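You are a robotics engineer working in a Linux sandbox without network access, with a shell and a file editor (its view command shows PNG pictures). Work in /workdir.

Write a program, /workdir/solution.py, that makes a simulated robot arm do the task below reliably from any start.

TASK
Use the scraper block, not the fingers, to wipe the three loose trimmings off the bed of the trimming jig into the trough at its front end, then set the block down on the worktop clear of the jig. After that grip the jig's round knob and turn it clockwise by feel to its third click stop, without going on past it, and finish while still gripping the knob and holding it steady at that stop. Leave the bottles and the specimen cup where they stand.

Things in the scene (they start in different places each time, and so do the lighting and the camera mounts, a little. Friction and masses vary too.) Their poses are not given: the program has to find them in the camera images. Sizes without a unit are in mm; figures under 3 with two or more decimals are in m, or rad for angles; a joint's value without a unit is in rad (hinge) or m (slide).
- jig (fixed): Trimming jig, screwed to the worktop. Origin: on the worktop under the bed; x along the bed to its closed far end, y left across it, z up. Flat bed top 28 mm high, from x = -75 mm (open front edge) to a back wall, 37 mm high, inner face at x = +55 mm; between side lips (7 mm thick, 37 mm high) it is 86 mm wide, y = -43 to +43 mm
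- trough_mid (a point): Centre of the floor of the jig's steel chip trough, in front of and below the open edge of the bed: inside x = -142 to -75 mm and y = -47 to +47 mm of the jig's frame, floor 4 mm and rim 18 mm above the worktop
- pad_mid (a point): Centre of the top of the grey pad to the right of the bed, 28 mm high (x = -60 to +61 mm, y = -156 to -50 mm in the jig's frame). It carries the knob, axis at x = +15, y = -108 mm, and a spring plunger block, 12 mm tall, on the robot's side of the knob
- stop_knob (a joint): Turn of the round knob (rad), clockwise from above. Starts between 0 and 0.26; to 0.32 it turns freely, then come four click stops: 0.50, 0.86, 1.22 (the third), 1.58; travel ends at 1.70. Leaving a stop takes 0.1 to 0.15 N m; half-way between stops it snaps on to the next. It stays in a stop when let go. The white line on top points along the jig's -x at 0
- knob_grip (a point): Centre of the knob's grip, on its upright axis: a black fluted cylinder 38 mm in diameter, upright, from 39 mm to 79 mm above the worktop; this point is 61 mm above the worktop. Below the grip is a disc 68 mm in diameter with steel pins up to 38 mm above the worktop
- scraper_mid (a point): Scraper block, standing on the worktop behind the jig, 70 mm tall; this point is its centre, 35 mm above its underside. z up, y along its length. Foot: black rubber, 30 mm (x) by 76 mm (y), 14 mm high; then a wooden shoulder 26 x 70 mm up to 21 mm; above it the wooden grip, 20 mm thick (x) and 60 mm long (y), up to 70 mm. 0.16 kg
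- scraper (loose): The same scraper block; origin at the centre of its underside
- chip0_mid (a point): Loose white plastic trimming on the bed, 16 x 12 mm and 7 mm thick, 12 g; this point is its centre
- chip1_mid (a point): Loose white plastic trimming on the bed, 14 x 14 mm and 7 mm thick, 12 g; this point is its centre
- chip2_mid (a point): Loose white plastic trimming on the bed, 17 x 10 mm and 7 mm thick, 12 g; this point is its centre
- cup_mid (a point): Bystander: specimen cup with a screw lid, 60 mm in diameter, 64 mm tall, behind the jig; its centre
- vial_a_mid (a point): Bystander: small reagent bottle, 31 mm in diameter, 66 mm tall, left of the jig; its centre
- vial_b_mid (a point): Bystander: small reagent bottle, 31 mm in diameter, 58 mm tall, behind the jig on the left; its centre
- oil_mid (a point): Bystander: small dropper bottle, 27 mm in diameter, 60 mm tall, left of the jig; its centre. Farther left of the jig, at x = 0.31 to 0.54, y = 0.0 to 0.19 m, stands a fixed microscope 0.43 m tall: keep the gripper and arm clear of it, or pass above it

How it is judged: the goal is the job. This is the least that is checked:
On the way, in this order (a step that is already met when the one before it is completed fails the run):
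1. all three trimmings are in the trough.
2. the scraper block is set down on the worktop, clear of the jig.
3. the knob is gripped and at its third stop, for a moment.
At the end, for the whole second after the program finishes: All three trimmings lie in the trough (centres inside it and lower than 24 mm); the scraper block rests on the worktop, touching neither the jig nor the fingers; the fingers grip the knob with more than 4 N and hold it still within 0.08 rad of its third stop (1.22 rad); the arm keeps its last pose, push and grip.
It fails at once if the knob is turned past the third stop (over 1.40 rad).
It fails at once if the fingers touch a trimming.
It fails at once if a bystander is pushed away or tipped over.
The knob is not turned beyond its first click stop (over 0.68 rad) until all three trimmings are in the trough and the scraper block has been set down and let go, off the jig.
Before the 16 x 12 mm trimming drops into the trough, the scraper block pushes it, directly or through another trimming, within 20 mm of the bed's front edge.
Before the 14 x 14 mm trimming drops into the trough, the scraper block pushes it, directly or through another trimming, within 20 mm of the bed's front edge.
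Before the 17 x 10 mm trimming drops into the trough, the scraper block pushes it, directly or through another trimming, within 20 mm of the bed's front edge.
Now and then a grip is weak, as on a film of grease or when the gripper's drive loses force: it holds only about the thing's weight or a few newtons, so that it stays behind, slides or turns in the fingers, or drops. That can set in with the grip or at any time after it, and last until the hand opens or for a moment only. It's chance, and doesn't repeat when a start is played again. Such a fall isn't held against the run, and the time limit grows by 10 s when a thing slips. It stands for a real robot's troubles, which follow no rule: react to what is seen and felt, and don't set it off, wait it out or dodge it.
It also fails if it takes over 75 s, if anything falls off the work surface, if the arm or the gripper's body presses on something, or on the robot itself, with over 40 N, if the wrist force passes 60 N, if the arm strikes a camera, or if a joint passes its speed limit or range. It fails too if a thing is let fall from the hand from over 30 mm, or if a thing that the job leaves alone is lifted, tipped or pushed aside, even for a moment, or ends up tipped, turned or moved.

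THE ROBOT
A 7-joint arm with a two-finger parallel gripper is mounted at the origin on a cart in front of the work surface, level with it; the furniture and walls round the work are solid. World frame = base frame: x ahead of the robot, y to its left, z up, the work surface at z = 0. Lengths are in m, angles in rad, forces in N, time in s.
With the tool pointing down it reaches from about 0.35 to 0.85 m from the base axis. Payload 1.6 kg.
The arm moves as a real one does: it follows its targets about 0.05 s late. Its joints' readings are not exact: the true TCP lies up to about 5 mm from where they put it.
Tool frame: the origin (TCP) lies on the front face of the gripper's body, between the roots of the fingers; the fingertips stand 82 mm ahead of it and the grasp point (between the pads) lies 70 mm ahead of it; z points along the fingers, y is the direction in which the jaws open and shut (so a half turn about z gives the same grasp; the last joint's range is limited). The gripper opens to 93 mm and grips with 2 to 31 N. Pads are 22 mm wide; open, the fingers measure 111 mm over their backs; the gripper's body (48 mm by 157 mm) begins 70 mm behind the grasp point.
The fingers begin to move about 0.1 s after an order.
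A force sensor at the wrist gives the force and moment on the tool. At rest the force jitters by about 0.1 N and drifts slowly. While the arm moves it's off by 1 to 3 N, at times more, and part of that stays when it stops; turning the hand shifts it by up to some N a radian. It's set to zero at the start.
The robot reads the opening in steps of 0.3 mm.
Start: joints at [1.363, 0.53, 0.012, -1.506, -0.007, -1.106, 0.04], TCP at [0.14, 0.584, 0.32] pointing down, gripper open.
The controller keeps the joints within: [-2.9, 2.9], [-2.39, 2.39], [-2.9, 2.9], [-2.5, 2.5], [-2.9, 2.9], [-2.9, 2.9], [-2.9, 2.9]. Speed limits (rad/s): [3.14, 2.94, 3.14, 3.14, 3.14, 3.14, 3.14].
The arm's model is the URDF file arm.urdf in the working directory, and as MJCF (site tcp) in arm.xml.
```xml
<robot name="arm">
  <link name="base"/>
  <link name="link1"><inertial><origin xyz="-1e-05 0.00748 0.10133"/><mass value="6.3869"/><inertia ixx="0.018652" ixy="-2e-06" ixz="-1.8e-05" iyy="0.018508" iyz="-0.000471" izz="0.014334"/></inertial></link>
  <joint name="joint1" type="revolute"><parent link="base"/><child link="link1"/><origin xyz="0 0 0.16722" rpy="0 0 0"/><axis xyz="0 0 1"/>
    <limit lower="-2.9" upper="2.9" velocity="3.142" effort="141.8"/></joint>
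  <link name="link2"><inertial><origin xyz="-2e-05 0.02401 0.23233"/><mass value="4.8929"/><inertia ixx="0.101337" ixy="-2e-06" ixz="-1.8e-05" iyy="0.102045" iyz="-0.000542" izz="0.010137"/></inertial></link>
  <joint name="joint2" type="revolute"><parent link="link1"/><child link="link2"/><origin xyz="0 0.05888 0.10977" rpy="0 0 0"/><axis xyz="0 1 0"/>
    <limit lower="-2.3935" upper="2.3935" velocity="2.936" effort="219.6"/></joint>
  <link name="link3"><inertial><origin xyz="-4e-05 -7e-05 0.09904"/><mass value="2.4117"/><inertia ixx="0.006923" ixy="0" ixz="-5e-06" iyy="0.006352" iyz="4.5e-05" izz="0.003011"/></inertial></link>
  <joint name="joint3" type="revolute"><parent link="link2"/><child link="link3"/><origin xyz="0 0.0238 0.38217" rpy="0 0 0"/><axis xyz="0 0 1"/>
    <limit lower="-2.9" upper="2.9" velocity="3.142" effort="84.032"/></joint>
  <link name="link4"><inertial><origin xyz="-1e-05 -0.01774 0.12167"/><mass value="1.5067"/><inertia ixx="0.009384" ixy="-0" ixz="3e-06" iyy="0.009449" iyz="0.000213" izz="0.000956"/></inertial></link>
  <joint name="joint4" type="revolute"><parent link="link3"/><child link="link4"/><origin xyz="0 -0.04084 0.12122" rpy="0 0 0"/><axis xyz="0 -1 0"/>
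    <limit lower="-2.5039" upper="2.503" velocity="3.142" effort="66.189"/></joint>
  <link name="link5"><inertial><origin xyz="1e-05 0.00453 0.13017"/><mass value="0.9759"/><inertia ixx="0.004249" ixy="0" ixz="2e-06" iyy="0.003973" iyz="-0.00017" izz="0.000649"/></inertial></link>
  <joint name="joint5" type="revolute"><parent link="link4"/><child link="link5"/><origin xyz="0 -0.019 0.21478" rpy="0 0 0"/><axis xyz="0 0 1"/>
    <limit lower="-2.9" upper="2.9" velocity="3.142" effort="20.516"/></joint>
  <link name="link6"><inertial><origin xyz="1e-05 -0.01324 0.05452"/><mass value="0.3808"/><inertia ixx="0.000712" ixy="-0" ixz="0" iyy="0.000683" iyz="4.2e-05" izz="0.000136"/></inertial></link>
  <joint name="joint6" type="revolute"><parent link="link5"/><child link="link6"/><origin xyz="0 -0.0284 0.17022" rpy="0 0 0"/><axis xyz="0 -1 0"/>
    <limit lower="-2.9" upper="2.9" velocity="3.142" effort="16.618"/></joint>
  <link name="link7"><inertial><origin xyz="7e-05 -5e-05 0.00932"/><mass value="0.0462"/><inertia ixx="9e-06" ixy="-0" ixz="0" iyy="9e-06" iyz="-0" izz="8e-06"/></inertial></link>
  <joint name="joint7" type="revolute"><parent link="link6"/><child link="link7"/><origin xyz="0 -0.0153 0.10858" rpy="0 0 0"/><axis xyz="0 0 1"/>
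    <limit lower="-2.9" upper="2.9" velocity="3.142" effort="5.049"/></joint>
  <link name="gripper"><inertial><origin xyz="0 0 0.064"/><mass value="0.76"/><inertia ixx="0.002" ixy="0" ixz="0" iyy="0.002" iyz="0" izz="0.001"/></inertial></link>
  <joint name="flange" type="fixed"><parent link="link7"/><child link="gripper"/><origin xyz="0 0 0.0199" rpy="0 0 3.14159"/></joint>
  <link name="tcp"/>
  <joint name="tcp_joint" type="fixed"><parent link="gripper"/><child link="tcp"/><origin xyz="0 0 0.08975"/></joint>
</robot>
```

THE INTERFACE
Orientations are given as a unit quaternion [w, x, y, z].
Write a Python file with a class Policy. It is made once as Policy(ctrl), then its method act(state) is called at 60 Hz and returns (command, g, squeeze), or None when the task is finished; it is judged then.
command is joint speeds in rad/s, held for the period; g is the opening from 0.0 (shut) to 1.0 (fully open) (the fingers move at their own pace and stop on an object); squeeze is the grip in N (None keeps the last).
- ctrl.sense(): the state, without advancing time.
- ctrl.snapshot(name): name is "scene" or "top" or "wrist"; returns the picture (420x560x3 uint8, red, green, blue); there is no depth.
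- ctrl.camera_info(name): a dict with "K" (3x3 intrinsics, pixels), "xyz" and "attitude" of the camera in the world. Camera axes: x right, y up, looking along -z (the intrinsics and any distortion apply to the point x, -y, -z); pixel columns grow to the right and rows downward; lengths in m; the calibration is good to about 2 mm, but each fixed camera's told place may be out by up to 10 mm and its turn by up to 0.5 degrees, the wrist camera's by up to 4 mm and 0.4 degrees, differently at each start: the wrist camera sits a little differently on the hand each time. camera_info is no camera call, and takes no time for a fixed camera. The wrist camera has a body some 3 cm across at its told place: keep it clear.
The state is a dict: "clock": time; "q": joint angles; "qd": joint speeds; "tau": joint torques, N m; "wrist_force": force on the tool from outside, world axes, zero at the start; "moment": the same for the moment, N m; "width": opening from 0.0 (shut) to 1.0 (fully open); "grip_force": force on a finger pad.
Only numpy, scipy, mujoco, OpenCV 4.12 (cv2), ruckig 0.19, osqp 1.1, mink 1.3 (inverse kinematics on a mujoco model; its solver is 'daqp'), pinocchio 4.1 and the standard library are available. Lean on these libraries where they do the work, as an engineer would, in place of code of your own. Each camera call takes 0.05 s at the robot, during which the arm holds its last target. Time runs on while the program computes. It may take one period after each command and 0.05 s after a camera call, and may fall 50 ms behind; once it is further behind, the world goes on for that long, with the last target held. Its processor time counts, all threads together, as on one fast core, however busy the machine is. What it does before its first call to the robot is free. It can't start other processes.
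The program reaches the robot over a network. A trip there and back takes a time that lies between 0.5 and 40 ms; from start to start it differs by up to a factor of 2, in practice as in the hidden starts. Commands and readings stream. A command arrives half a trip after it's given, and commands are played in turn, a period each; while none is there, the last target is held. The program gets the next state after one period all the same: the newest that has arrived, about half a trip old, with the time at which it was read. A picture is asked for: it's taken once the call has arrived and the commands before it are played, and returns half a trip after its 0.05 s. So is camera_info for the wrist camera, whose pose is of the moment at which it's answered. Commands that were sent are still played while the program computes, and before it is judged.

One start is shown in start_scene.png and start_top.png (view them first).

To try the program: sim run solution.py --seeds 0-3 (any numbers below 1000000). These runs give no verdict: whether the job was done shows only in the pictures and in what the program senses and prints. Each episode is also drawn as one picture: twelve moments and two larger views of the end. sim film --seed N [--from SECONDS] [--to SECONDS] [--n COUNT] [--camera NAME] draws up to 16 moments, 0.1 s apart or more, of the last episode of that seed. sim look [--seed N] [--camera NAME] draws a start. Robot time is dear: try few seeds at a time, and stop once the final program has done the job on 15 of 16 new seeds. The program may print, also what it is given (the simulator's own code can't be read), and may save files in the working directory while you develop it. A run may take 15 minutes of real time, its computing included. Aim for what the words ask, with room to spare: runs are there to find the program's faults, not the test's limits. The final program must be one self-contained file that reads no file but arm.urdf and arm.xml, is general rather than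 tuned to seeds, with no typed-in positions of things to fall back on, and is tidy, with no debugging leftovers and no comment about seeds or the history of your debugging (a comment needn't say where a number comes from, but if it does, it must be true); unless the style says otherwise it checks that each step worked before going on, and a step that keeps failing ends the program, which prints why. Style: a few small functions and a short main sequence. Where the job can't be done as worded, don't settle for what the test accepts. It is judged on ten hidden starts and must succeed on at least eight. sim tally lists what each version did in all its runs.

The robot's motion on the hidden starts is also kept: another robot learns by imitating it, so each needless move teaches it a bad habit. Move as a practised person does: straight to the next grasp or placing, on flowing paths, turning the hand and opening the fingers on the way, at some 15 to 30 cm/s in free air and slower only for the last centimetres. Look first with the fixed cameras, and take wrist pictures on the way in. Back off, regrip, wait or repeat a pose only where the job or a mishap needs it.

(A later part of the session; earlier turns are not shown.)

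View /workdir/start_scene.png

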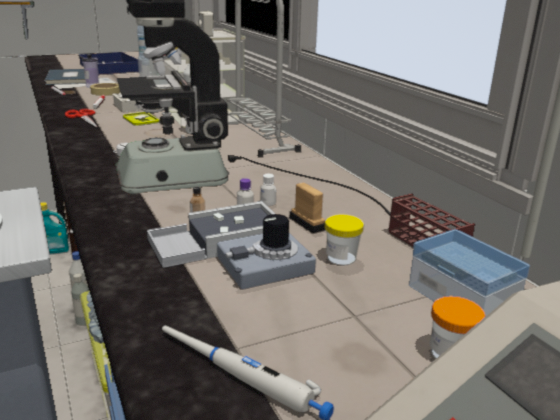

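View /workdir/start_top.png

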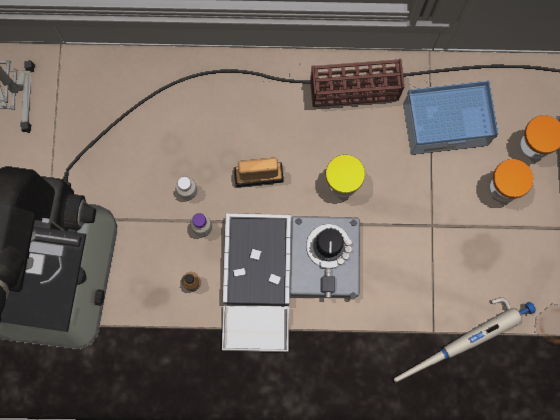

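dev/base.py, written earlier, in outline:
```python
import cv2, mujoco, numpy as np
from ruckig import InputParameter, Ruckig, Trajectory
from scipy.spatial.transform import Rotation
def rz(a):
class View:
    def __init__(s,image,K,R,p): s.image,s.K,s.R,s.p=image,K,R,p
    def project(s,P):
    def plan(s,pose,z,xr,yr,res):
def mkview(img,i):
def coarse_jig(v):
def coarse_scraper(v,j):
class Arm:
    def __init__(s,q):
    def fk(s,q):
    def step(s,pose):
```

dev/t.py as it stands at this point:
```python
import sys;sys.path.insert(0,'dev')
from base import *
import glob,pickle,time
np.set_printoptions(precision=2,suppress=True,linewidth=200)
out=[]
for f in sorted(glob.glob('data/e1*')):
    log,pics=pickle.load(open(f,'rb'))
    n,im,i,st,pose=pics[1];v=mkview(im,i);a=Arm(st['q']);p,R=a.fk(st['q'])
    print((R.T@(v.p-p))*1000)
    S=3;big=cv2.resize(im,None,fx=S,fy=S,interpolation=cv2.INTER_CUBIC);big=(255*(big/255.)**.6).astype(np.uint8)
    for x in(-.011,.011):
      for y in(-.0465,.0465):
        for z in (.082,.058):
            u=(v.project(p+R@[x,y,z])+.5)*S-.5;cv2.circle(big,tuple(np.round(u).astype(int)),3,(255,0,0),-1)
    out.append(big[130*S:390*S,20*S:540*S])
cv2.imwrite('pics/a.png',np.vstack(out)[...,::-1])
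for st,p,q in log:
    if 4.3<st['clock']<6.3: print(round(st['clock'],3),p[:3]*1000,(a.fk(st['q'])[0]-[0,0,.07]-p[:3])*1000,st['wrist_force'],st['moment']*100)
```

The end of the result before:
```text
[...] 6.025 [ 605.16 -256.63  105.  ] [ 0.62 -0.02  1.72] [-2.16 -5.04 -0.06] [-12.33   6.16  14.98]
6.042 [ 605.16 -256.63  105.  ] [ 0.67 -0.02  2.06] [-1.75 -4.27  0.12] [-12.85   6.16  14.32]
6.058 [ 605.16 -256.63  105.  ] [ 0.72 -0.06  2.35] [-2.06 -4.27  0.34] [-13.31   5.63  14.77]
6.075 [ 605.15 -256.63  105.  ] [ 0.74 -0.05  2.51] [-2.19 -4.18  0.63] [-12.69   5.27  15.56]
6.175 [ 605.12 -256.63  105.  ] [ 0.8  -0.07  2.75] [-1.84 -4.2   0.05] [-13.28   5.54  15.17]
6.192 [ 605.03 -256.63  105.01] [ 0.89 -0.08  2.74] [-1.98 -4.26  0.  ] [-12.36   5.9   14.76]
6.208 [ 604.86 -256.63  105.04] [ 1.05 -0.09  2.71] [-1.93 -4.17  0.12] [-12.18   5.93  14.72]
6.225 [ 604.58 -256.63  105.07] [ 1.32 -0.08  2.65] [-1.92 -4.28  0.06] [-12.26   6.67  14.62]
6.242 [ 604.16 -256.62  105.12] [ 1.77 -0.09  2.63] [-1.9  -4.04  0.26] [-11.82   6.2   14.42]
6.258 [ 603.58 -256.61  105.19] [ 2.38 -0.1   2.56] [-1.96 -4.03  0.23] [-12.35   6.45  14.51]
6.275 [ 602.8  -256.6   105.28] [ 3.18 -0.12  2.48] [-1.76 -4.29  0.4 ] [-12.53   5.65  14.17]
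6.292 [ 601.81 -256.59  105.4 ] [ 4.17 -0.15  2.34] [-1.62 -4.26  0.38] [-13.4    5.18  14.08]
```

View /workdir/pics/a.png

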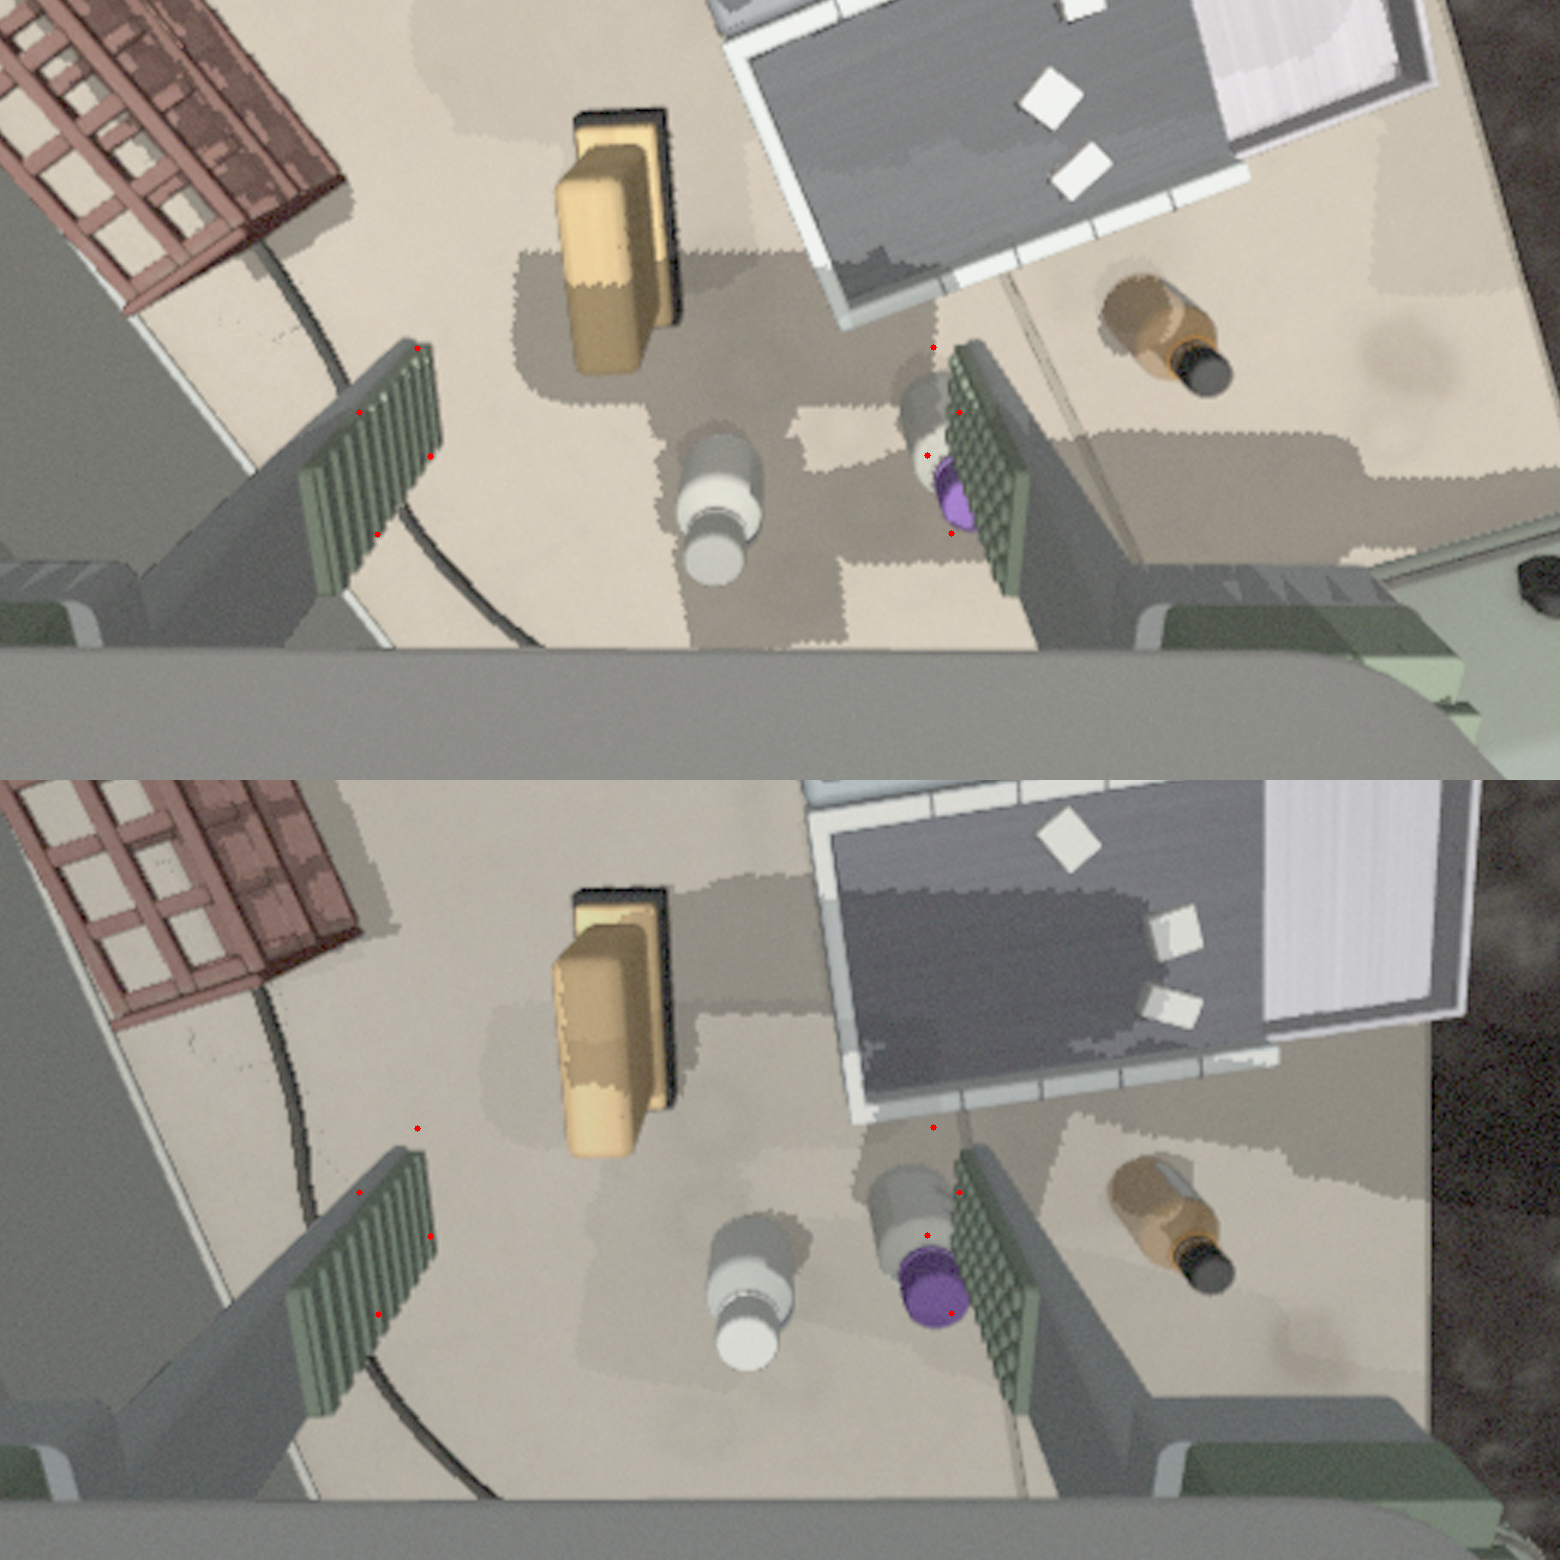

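```bash
cd /workdir; cat > dev/plot.py <<'E'
import cv2,numpy as np
COL=[(200,0,0),(0,150,0),(0,0,220),(0,150,200),(200,0,200),(0,0,0),(120,120,0)]
def plot(panels,fn,W=1500,H=240):
    out=[]
    for name,x,Y in panels:
        Y=np.array(Y,float);Y=Y.reshape(len(x),-1);x=np.array(x);im=np.full((H,W,3),255,np.uint8);lo,hi=np.nanmin(Y),np.nanmax(Y)+1e-9
        fx=lambda a:60+(a-x.min())/(np.ptp(x)+1e-9)*(W-70);fy=lambda a:H-20-(a-lo)/(hi-lo)*(H-35)
        for v in np.linspace(lo,hi,5): cv2.line(im,(60,int(fy(v))),(W,int(fy(v))),(225,)*3);cv2.putText(im,'%.3g'%v,(0,int(fy(v))),0,.4,(0,0,0))
        for v in np.linspace(x.min(),x.max(),16): cv2.line(im,(int(fx(v)),0),(int(fx(v)),H-20),(235,)*3);cv2.putText(im,'%.2f'%v,(int(fx(v))-15,H-5),0,.4,(0,0,0))
        for k in range(Y.shape[1]): cv2.polylines(im,[np.c_[fx(x),fy(Y[:,k])].astype(np.int32)],False,COL[k],1,cv2.LINE_AA)
        cv2.putText(im,name,(70,14),0,.5,(0,0,0));out.append(im)
    cv2.imwrite(fn,np.vstack(out))
E
cat > dev/t.py <<'E'
import sys;sys.path.insert(0,'dev')
from base import *
from plot import plot
import glob,pickle
from scipy.optimize import minimize_scalar
P=[]
for f in sorted(glob.glob('data/e1*')):
    log,pics=pickle.load(open(f,'rb'))
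    t=np.array([l[0]['clock'] for l in log]);q=np.array([l[0]['q'] for l in log]);c=np.array([l[2] for l in log])
    d=[minimize_scalar(lambda d:((q[:,j]-np.interp(t-d,t,c[:,j]))**2)[20:260].sum(),bounds=(0,.2)).x for j in range(7)];print(np.round(d,3))
    cd=np.array([np.interp(t-d[6],t,c[:,j]) for j in range(7)]).T
    a=Arm(q[0]);e=np.array([a.fk(x)[0]-a.fk(y)[0] for x,y in zip(q,cd)])
    P+=[('qerr 1,2,4,6',t,(q-cd)[:,[0,1,3,5]]*1e3),('xyz err',t,e*1e3),('vel',t,np.gradient(cd,t,axis=0)[:,[0,1,3,5]])]
plot(P,'pics/a.png')
E
python3 dev/t.py
```

View /workdir/pics/a.png

```text
[0.079 0.084 0.2   0.085 0.2   0.08  0.079]
[0.079 0.084 0.2   0.085 0.2   0.08  0.079]
```

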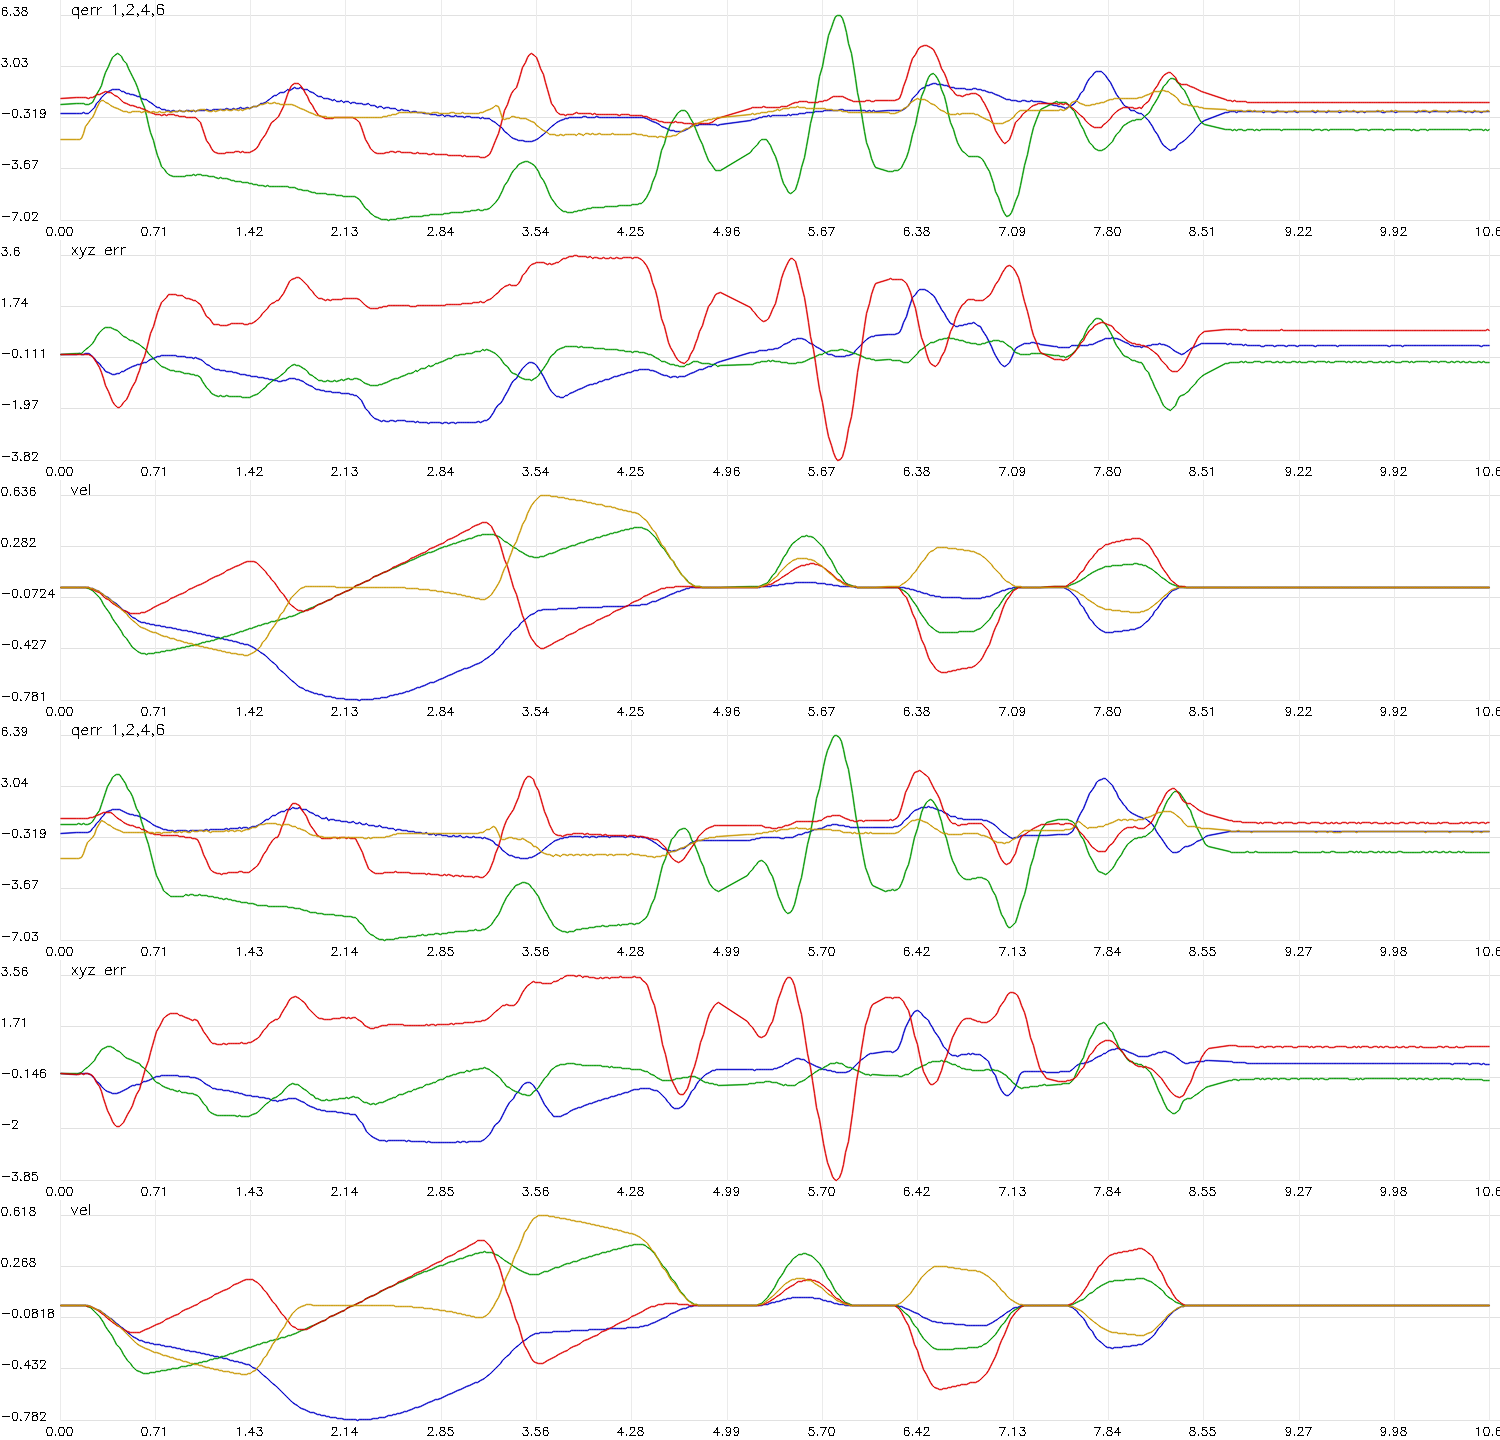

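```bash
cd /workdir; cat > dev/vis.py <<'E'
import itertools
import cv2, numpy as np
from scipy.spatial.transform import Rotation
MM=1e-3
def frame(xyz, yaw=0.0):
    T=np.eye(4);T[:3,:3]=Rotation.from_rotvec([0,0,yaw]).as_matrix();T[:3,3]=xyz;return T
def apply(T,P): return np.asarray(P)@T[:3,:3].T+T[:3,3]
def yaw_of(T): return np.arctan2(T[1,0],T[0,0])
class View:
    def __init__(s,image,K,T):
        s.image,s.K,s.T=image,K,T
        rgb=cv2.GaussianBlur(image.astype(np.float32),(0,0),.7)
        s.light=np.log(rgb.mean(2)+25)
        s.wood=5*(rgb[...,0]-rgb[...,2])/(rgb.sum(2)+60)
    def project(s,P):
        h=(P-s.T[:3,3])@s.T[:3,:3]@s.K.T
        return h[...,:2]/h[...,2:]
def mk(img,i):
    T=frame(i['xyz']);T[:3,:3]=Rotation.from_quat(i['attitude'],scalar_first=True).as_matrix()*[1,-1,-1];return View(img,i['K'],T)
def sample(field,px):
    return cv2.remap(field,px.astype(np.float32),None,cv2.INTER_LINEAR,borderMode=cv2.BORDER_REPLICATE)
def along(*lines,step=3):
    out=[]
    for line in lines:
        line=np.array(line,float)
        for a,b in zip(line,line[1:]):
            n=max(1,round(np.linalg.norm(b-a)/step));out.append(np.stack([(p:=np.linspace(a,b,2*n+1)[1::2]),p+(b-a)/n/10],1))
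    return np.concatenate(out)*MM
def nudge(T,d):
    D=np.eye(4);D[:3,:3]=Rotation.from_rotvec(d[3:]).as_matrix();D[:3,3]=d[:3];return T@D
def fit(view,field,outline,T,slack,search):
    total=np.zeros(6);slack=np.array(slack)
    for k,reach in enumerate((0,5,4,3,2,2)):
        P=outline(T);px=view.project(apply(T,P));t=px[:,1]-px[:,0];px=px[:,0]
        n=t[:,::-1]*[1,-1]/np.linalg.norm(t,axis=1,keepdims=True)
        edge=lambda o:sample(field,px[:,None]+o+n[:,None])-sample(field,px[:,None]+o-n[:,None])
        if k==0:
            g=np.arange(-search,search+1,2);o=np.array(list(itertools.product(g,g)))
            r=n@o[edge(o).clip(-.4,.4).sum(0).argmax()];w=np.ones(len(r))
        else:
            s=np.arange(-reach,reach+.1,.25);e=edge(s[:,None]*n[:,None]);r=s[e.argmax(1)];w=e.max(1).clip(0,.4)/.4*(abs(r)<reach)
        J=np.stack([((view.project(apply(nudge(T,d),P[:,0]))-px)*n).sum(1) for d in np.diag(slack)*.01],1)*100
        x=np.zeros(6)
        for it in range(6):
            u=w/(1+((r-J@x)/max(reach/4,4-it))**2);x=np.linalg.solve(J.T@(J*u[:,None])+np.eye(6),J.T@(u*r)-total)
        T=nudge(T,x*slack);total+=x
    return T,np.mean((w>.3)&(abs(r-J@x)<1))
JIG=along([(-75,-43,37),(55,-43,37),(55,43,37),(-75,43,37)][::-1],[(-75,-43,28),(-75,36,28)],[(62,-50,37),(62,50,37),(-75,50,37)][::1],[(-60,-50,37),(62,-50,37)],step=4)
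def box(hx,hy,z0,z1,c):
    s=np.array(list(itertools.product((-1,1),repeat=3)));h=np.array([hx,hy,(z1-z0)/2])
    return np.concatenate([s*(h-c*(1-e)) for e in np.eye(3)])+[0,0,(z0+z1)/2]
WOOD=box(13,35,14,21,.5),box(10,30,19,70,1.8)
def block_outline(view):
    def f(T):
        px=[view.project(apply(T,b*MM)).astype(np.float32) for b in WOOD];hull=[cv2.convexHull(p,clockwise=True,returnPoints=False)[:,0] for p in px];out=[]
        for i in (0,1):
            P=along(WOOD[i][np.r_[hull[i],hull[i][0]]])
            out+=[p for p,u in zip(P,view.project(apply(T,P[:,0]))) if cv2.pointPolygonTest(px[1-i][hull[1-i]],tuple(u),True)<-.5]
        return np.array(out)
    return f
def fingers(w,xf=-10.5,xn=10.5,yt=4,yb=9):
    L=[[(xn,w+yb,30),(xn,w+yt,82)],[(xn,w+yt,82),(xn,w,82)],[(xn,w,82),(xf,w,82),(xf,w,45)]]
    return along(*[l[::-1] for l in L],*[[(x,-y,z) for x,y,z in l] for l in L],step=1.5)
def draw(view,items,S=3):
    big=cv2.resize(view.image,None,fx=S,fy=S,interpolation=cv2.INTER_CUBIC);big=(255*(big/255.)**.7).astype(np.uint8)
    for T,P in items:
        px=view.project(apply(T,P));t=px[:,1]-px[:,0];n=t[:,::-1]*[1,-1]/np.linalg.norm(t,axis=1,keepdims=True)
        for u,m in zip((px[:,0]+.5)*S-.5,n):
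            cv2.line(big,tuple(np.round(u).astype(int)),tuple(np.round(u+m*5).astype(int)),(0,255,0));cv2.circle(big,tuple(np.round(u).astype(int)),1,(255,0,0),-1)
    return big
E
cat > dev/t.py <<'E'
import sys;sys.path.insert(0,'dev')
import base
from vis import *
import glob,pickle,time
np.set_printoptions(precision=2,suppress=True,linewidth=200)
out=[]
for f in sorted(glob.glob('data/e1*')):
    log,pics=pickle.load(open(f,'rb'))
    v=base.mkview(*pics[0][1:3]);_,j=base.coarse_jig(v);b=base.coarse_scraper(v,j)
    for n,im,i,st,pose in pics:
        if n!='wrist':continue
        v=mk(im,i);p,R=base.Arm(st['q']).fk(st['q']);H=frame(p);H[:3,:3]=R
        t=time.time()
        F=fingers(st['width']*46.5);H2,s=fit(v,v.light,lambda T:F,H,[.004]*3+[.002]*3,14);D=np.linalg.inv(H)@H2
        v.T=H@np.linalg.inv(H2)@v.T
        Jg,s2=fit(v,v.light,lambda T:JIG,frame(j[:3],j[3]),[.02,.02,.005,.003,.003,.1],30)
        B,s3=fit(v,v.wood,block_outline(v),frame(b[:3]+Jg[:3,3]-j[:3],b[3]),[.02,.02,.003,.003,.003,.2],16)
        print('cam',D[:3,3]*1e3,round(s,2),'jig',Jg[:3,3]*1e3,round(yaw_of(Jg),3),round(s2,2),'blk',B[:3,3]*1e3,round(yaw_of(B),3),round(s3,2),round(time.time()-t,3))
        out.append(draw(v,[(H,F),(Jg,JIG),(B,block_outline(v)(B))])[100:1100,200:1550])
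cv2.imwrite('pics/a.png',np.vstack([out[0],out[5]])[...,::-1])
E
python3 dev/t.py
```

View /workdir/pics/a.png

```text
cam [-0.68 -0.03  6.81] 0.41 jig [ 487.1  -224.72    5.67] -0.102 0.84 blk [ 602.24 -240.85    2.81] -0.45 0.94 0.031
cam [0.31 0.87 4.53] 0.42 jig [ 488.58 -223.78    3.91] -0.103 0.85 blk [ 603.36 -239.86    2.13] -0.451 0.92 0.024
cam [0.5  1.01 4.53] 0.45 jig [ 488.62 -226.09    3.53] -0.103 0.77 blk [ 605.11 -241.65    0.  ] -0.451 0.82 0.024
cam [0.24 1.12 6.01] 0.32 jig [nan nan nan] nan 0.0 blk [nan nan nan] nan 0.0 0.017
/workdir/dev/vis.py:45: RuntimeWarning: divide by zero encountered in divide
  u=w/(1+((r-J@x)/max(reach/4,4-it))**2);x=np.linalg.solve(J.T@(J*u[:,None])+np.eye(6),J.T@(u*r)-total)
/workdir/dev/vis.py:45: RuntimeWarning: invalid value encountered in divide
  u=w/(1+((r-J@x)/max(reach/4,4-it))**2);x=np.linalg.solve(J.T@(J*u[:,None])+np.eye(6),J.T@(u*r)-total)
/workdir/dev/vis.py:69: RuntimeWarning: invalid value encountered in cast
  cv2.line(big,tuple(np.round(u).astype(int)),tuple(np.round(u+m*5).astype(int)),(0,255,0));cv2.circle(big,tuple(np.round(u).astype(int)),1,(255,0,0),-1)
Traceback (most recent call last):
  File "/workdir/dev/t.py", line 19, in <module>
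    out.append(draw(v,[(H,F),(Jg,JIG),(B,block_outline(v)(B))])[100:1100,200:1550])
               ~~~~^^^^^^^^^^^^^^^^^^^^^^^^^^^^^^^^^^^^^^^^^^^^
  File "/workdir/dev/vis.py", line 69, in draw
    cv2.line(big,tuple(np.round(u).astype(int)),tuple(np.round(u+m*5).astype(int)),(0,255,0));cv2.circle(big,tuple(np.round(u).astype(int)),1,(255,0,0),-1)
    ~~~~~~~~^^^^^^^^^^^^^^^^^^^^^^^^^^^^^^^^^^^^^^^^^^^^^^^^^^^^^^^^^^^^^^^^^^^^^^^^^^^^^^^^^
cv2.error: OpenCV(4.12.0) :-1: error: (-5:Bad argument) in function 'line'
> Overload resolution failed:
>  - Can't parse 'pt1'. Sequence item with index 0 has a wrong type
>  - Can't parse 'pt1'. Sequence item with index 0 has a wrong type
```

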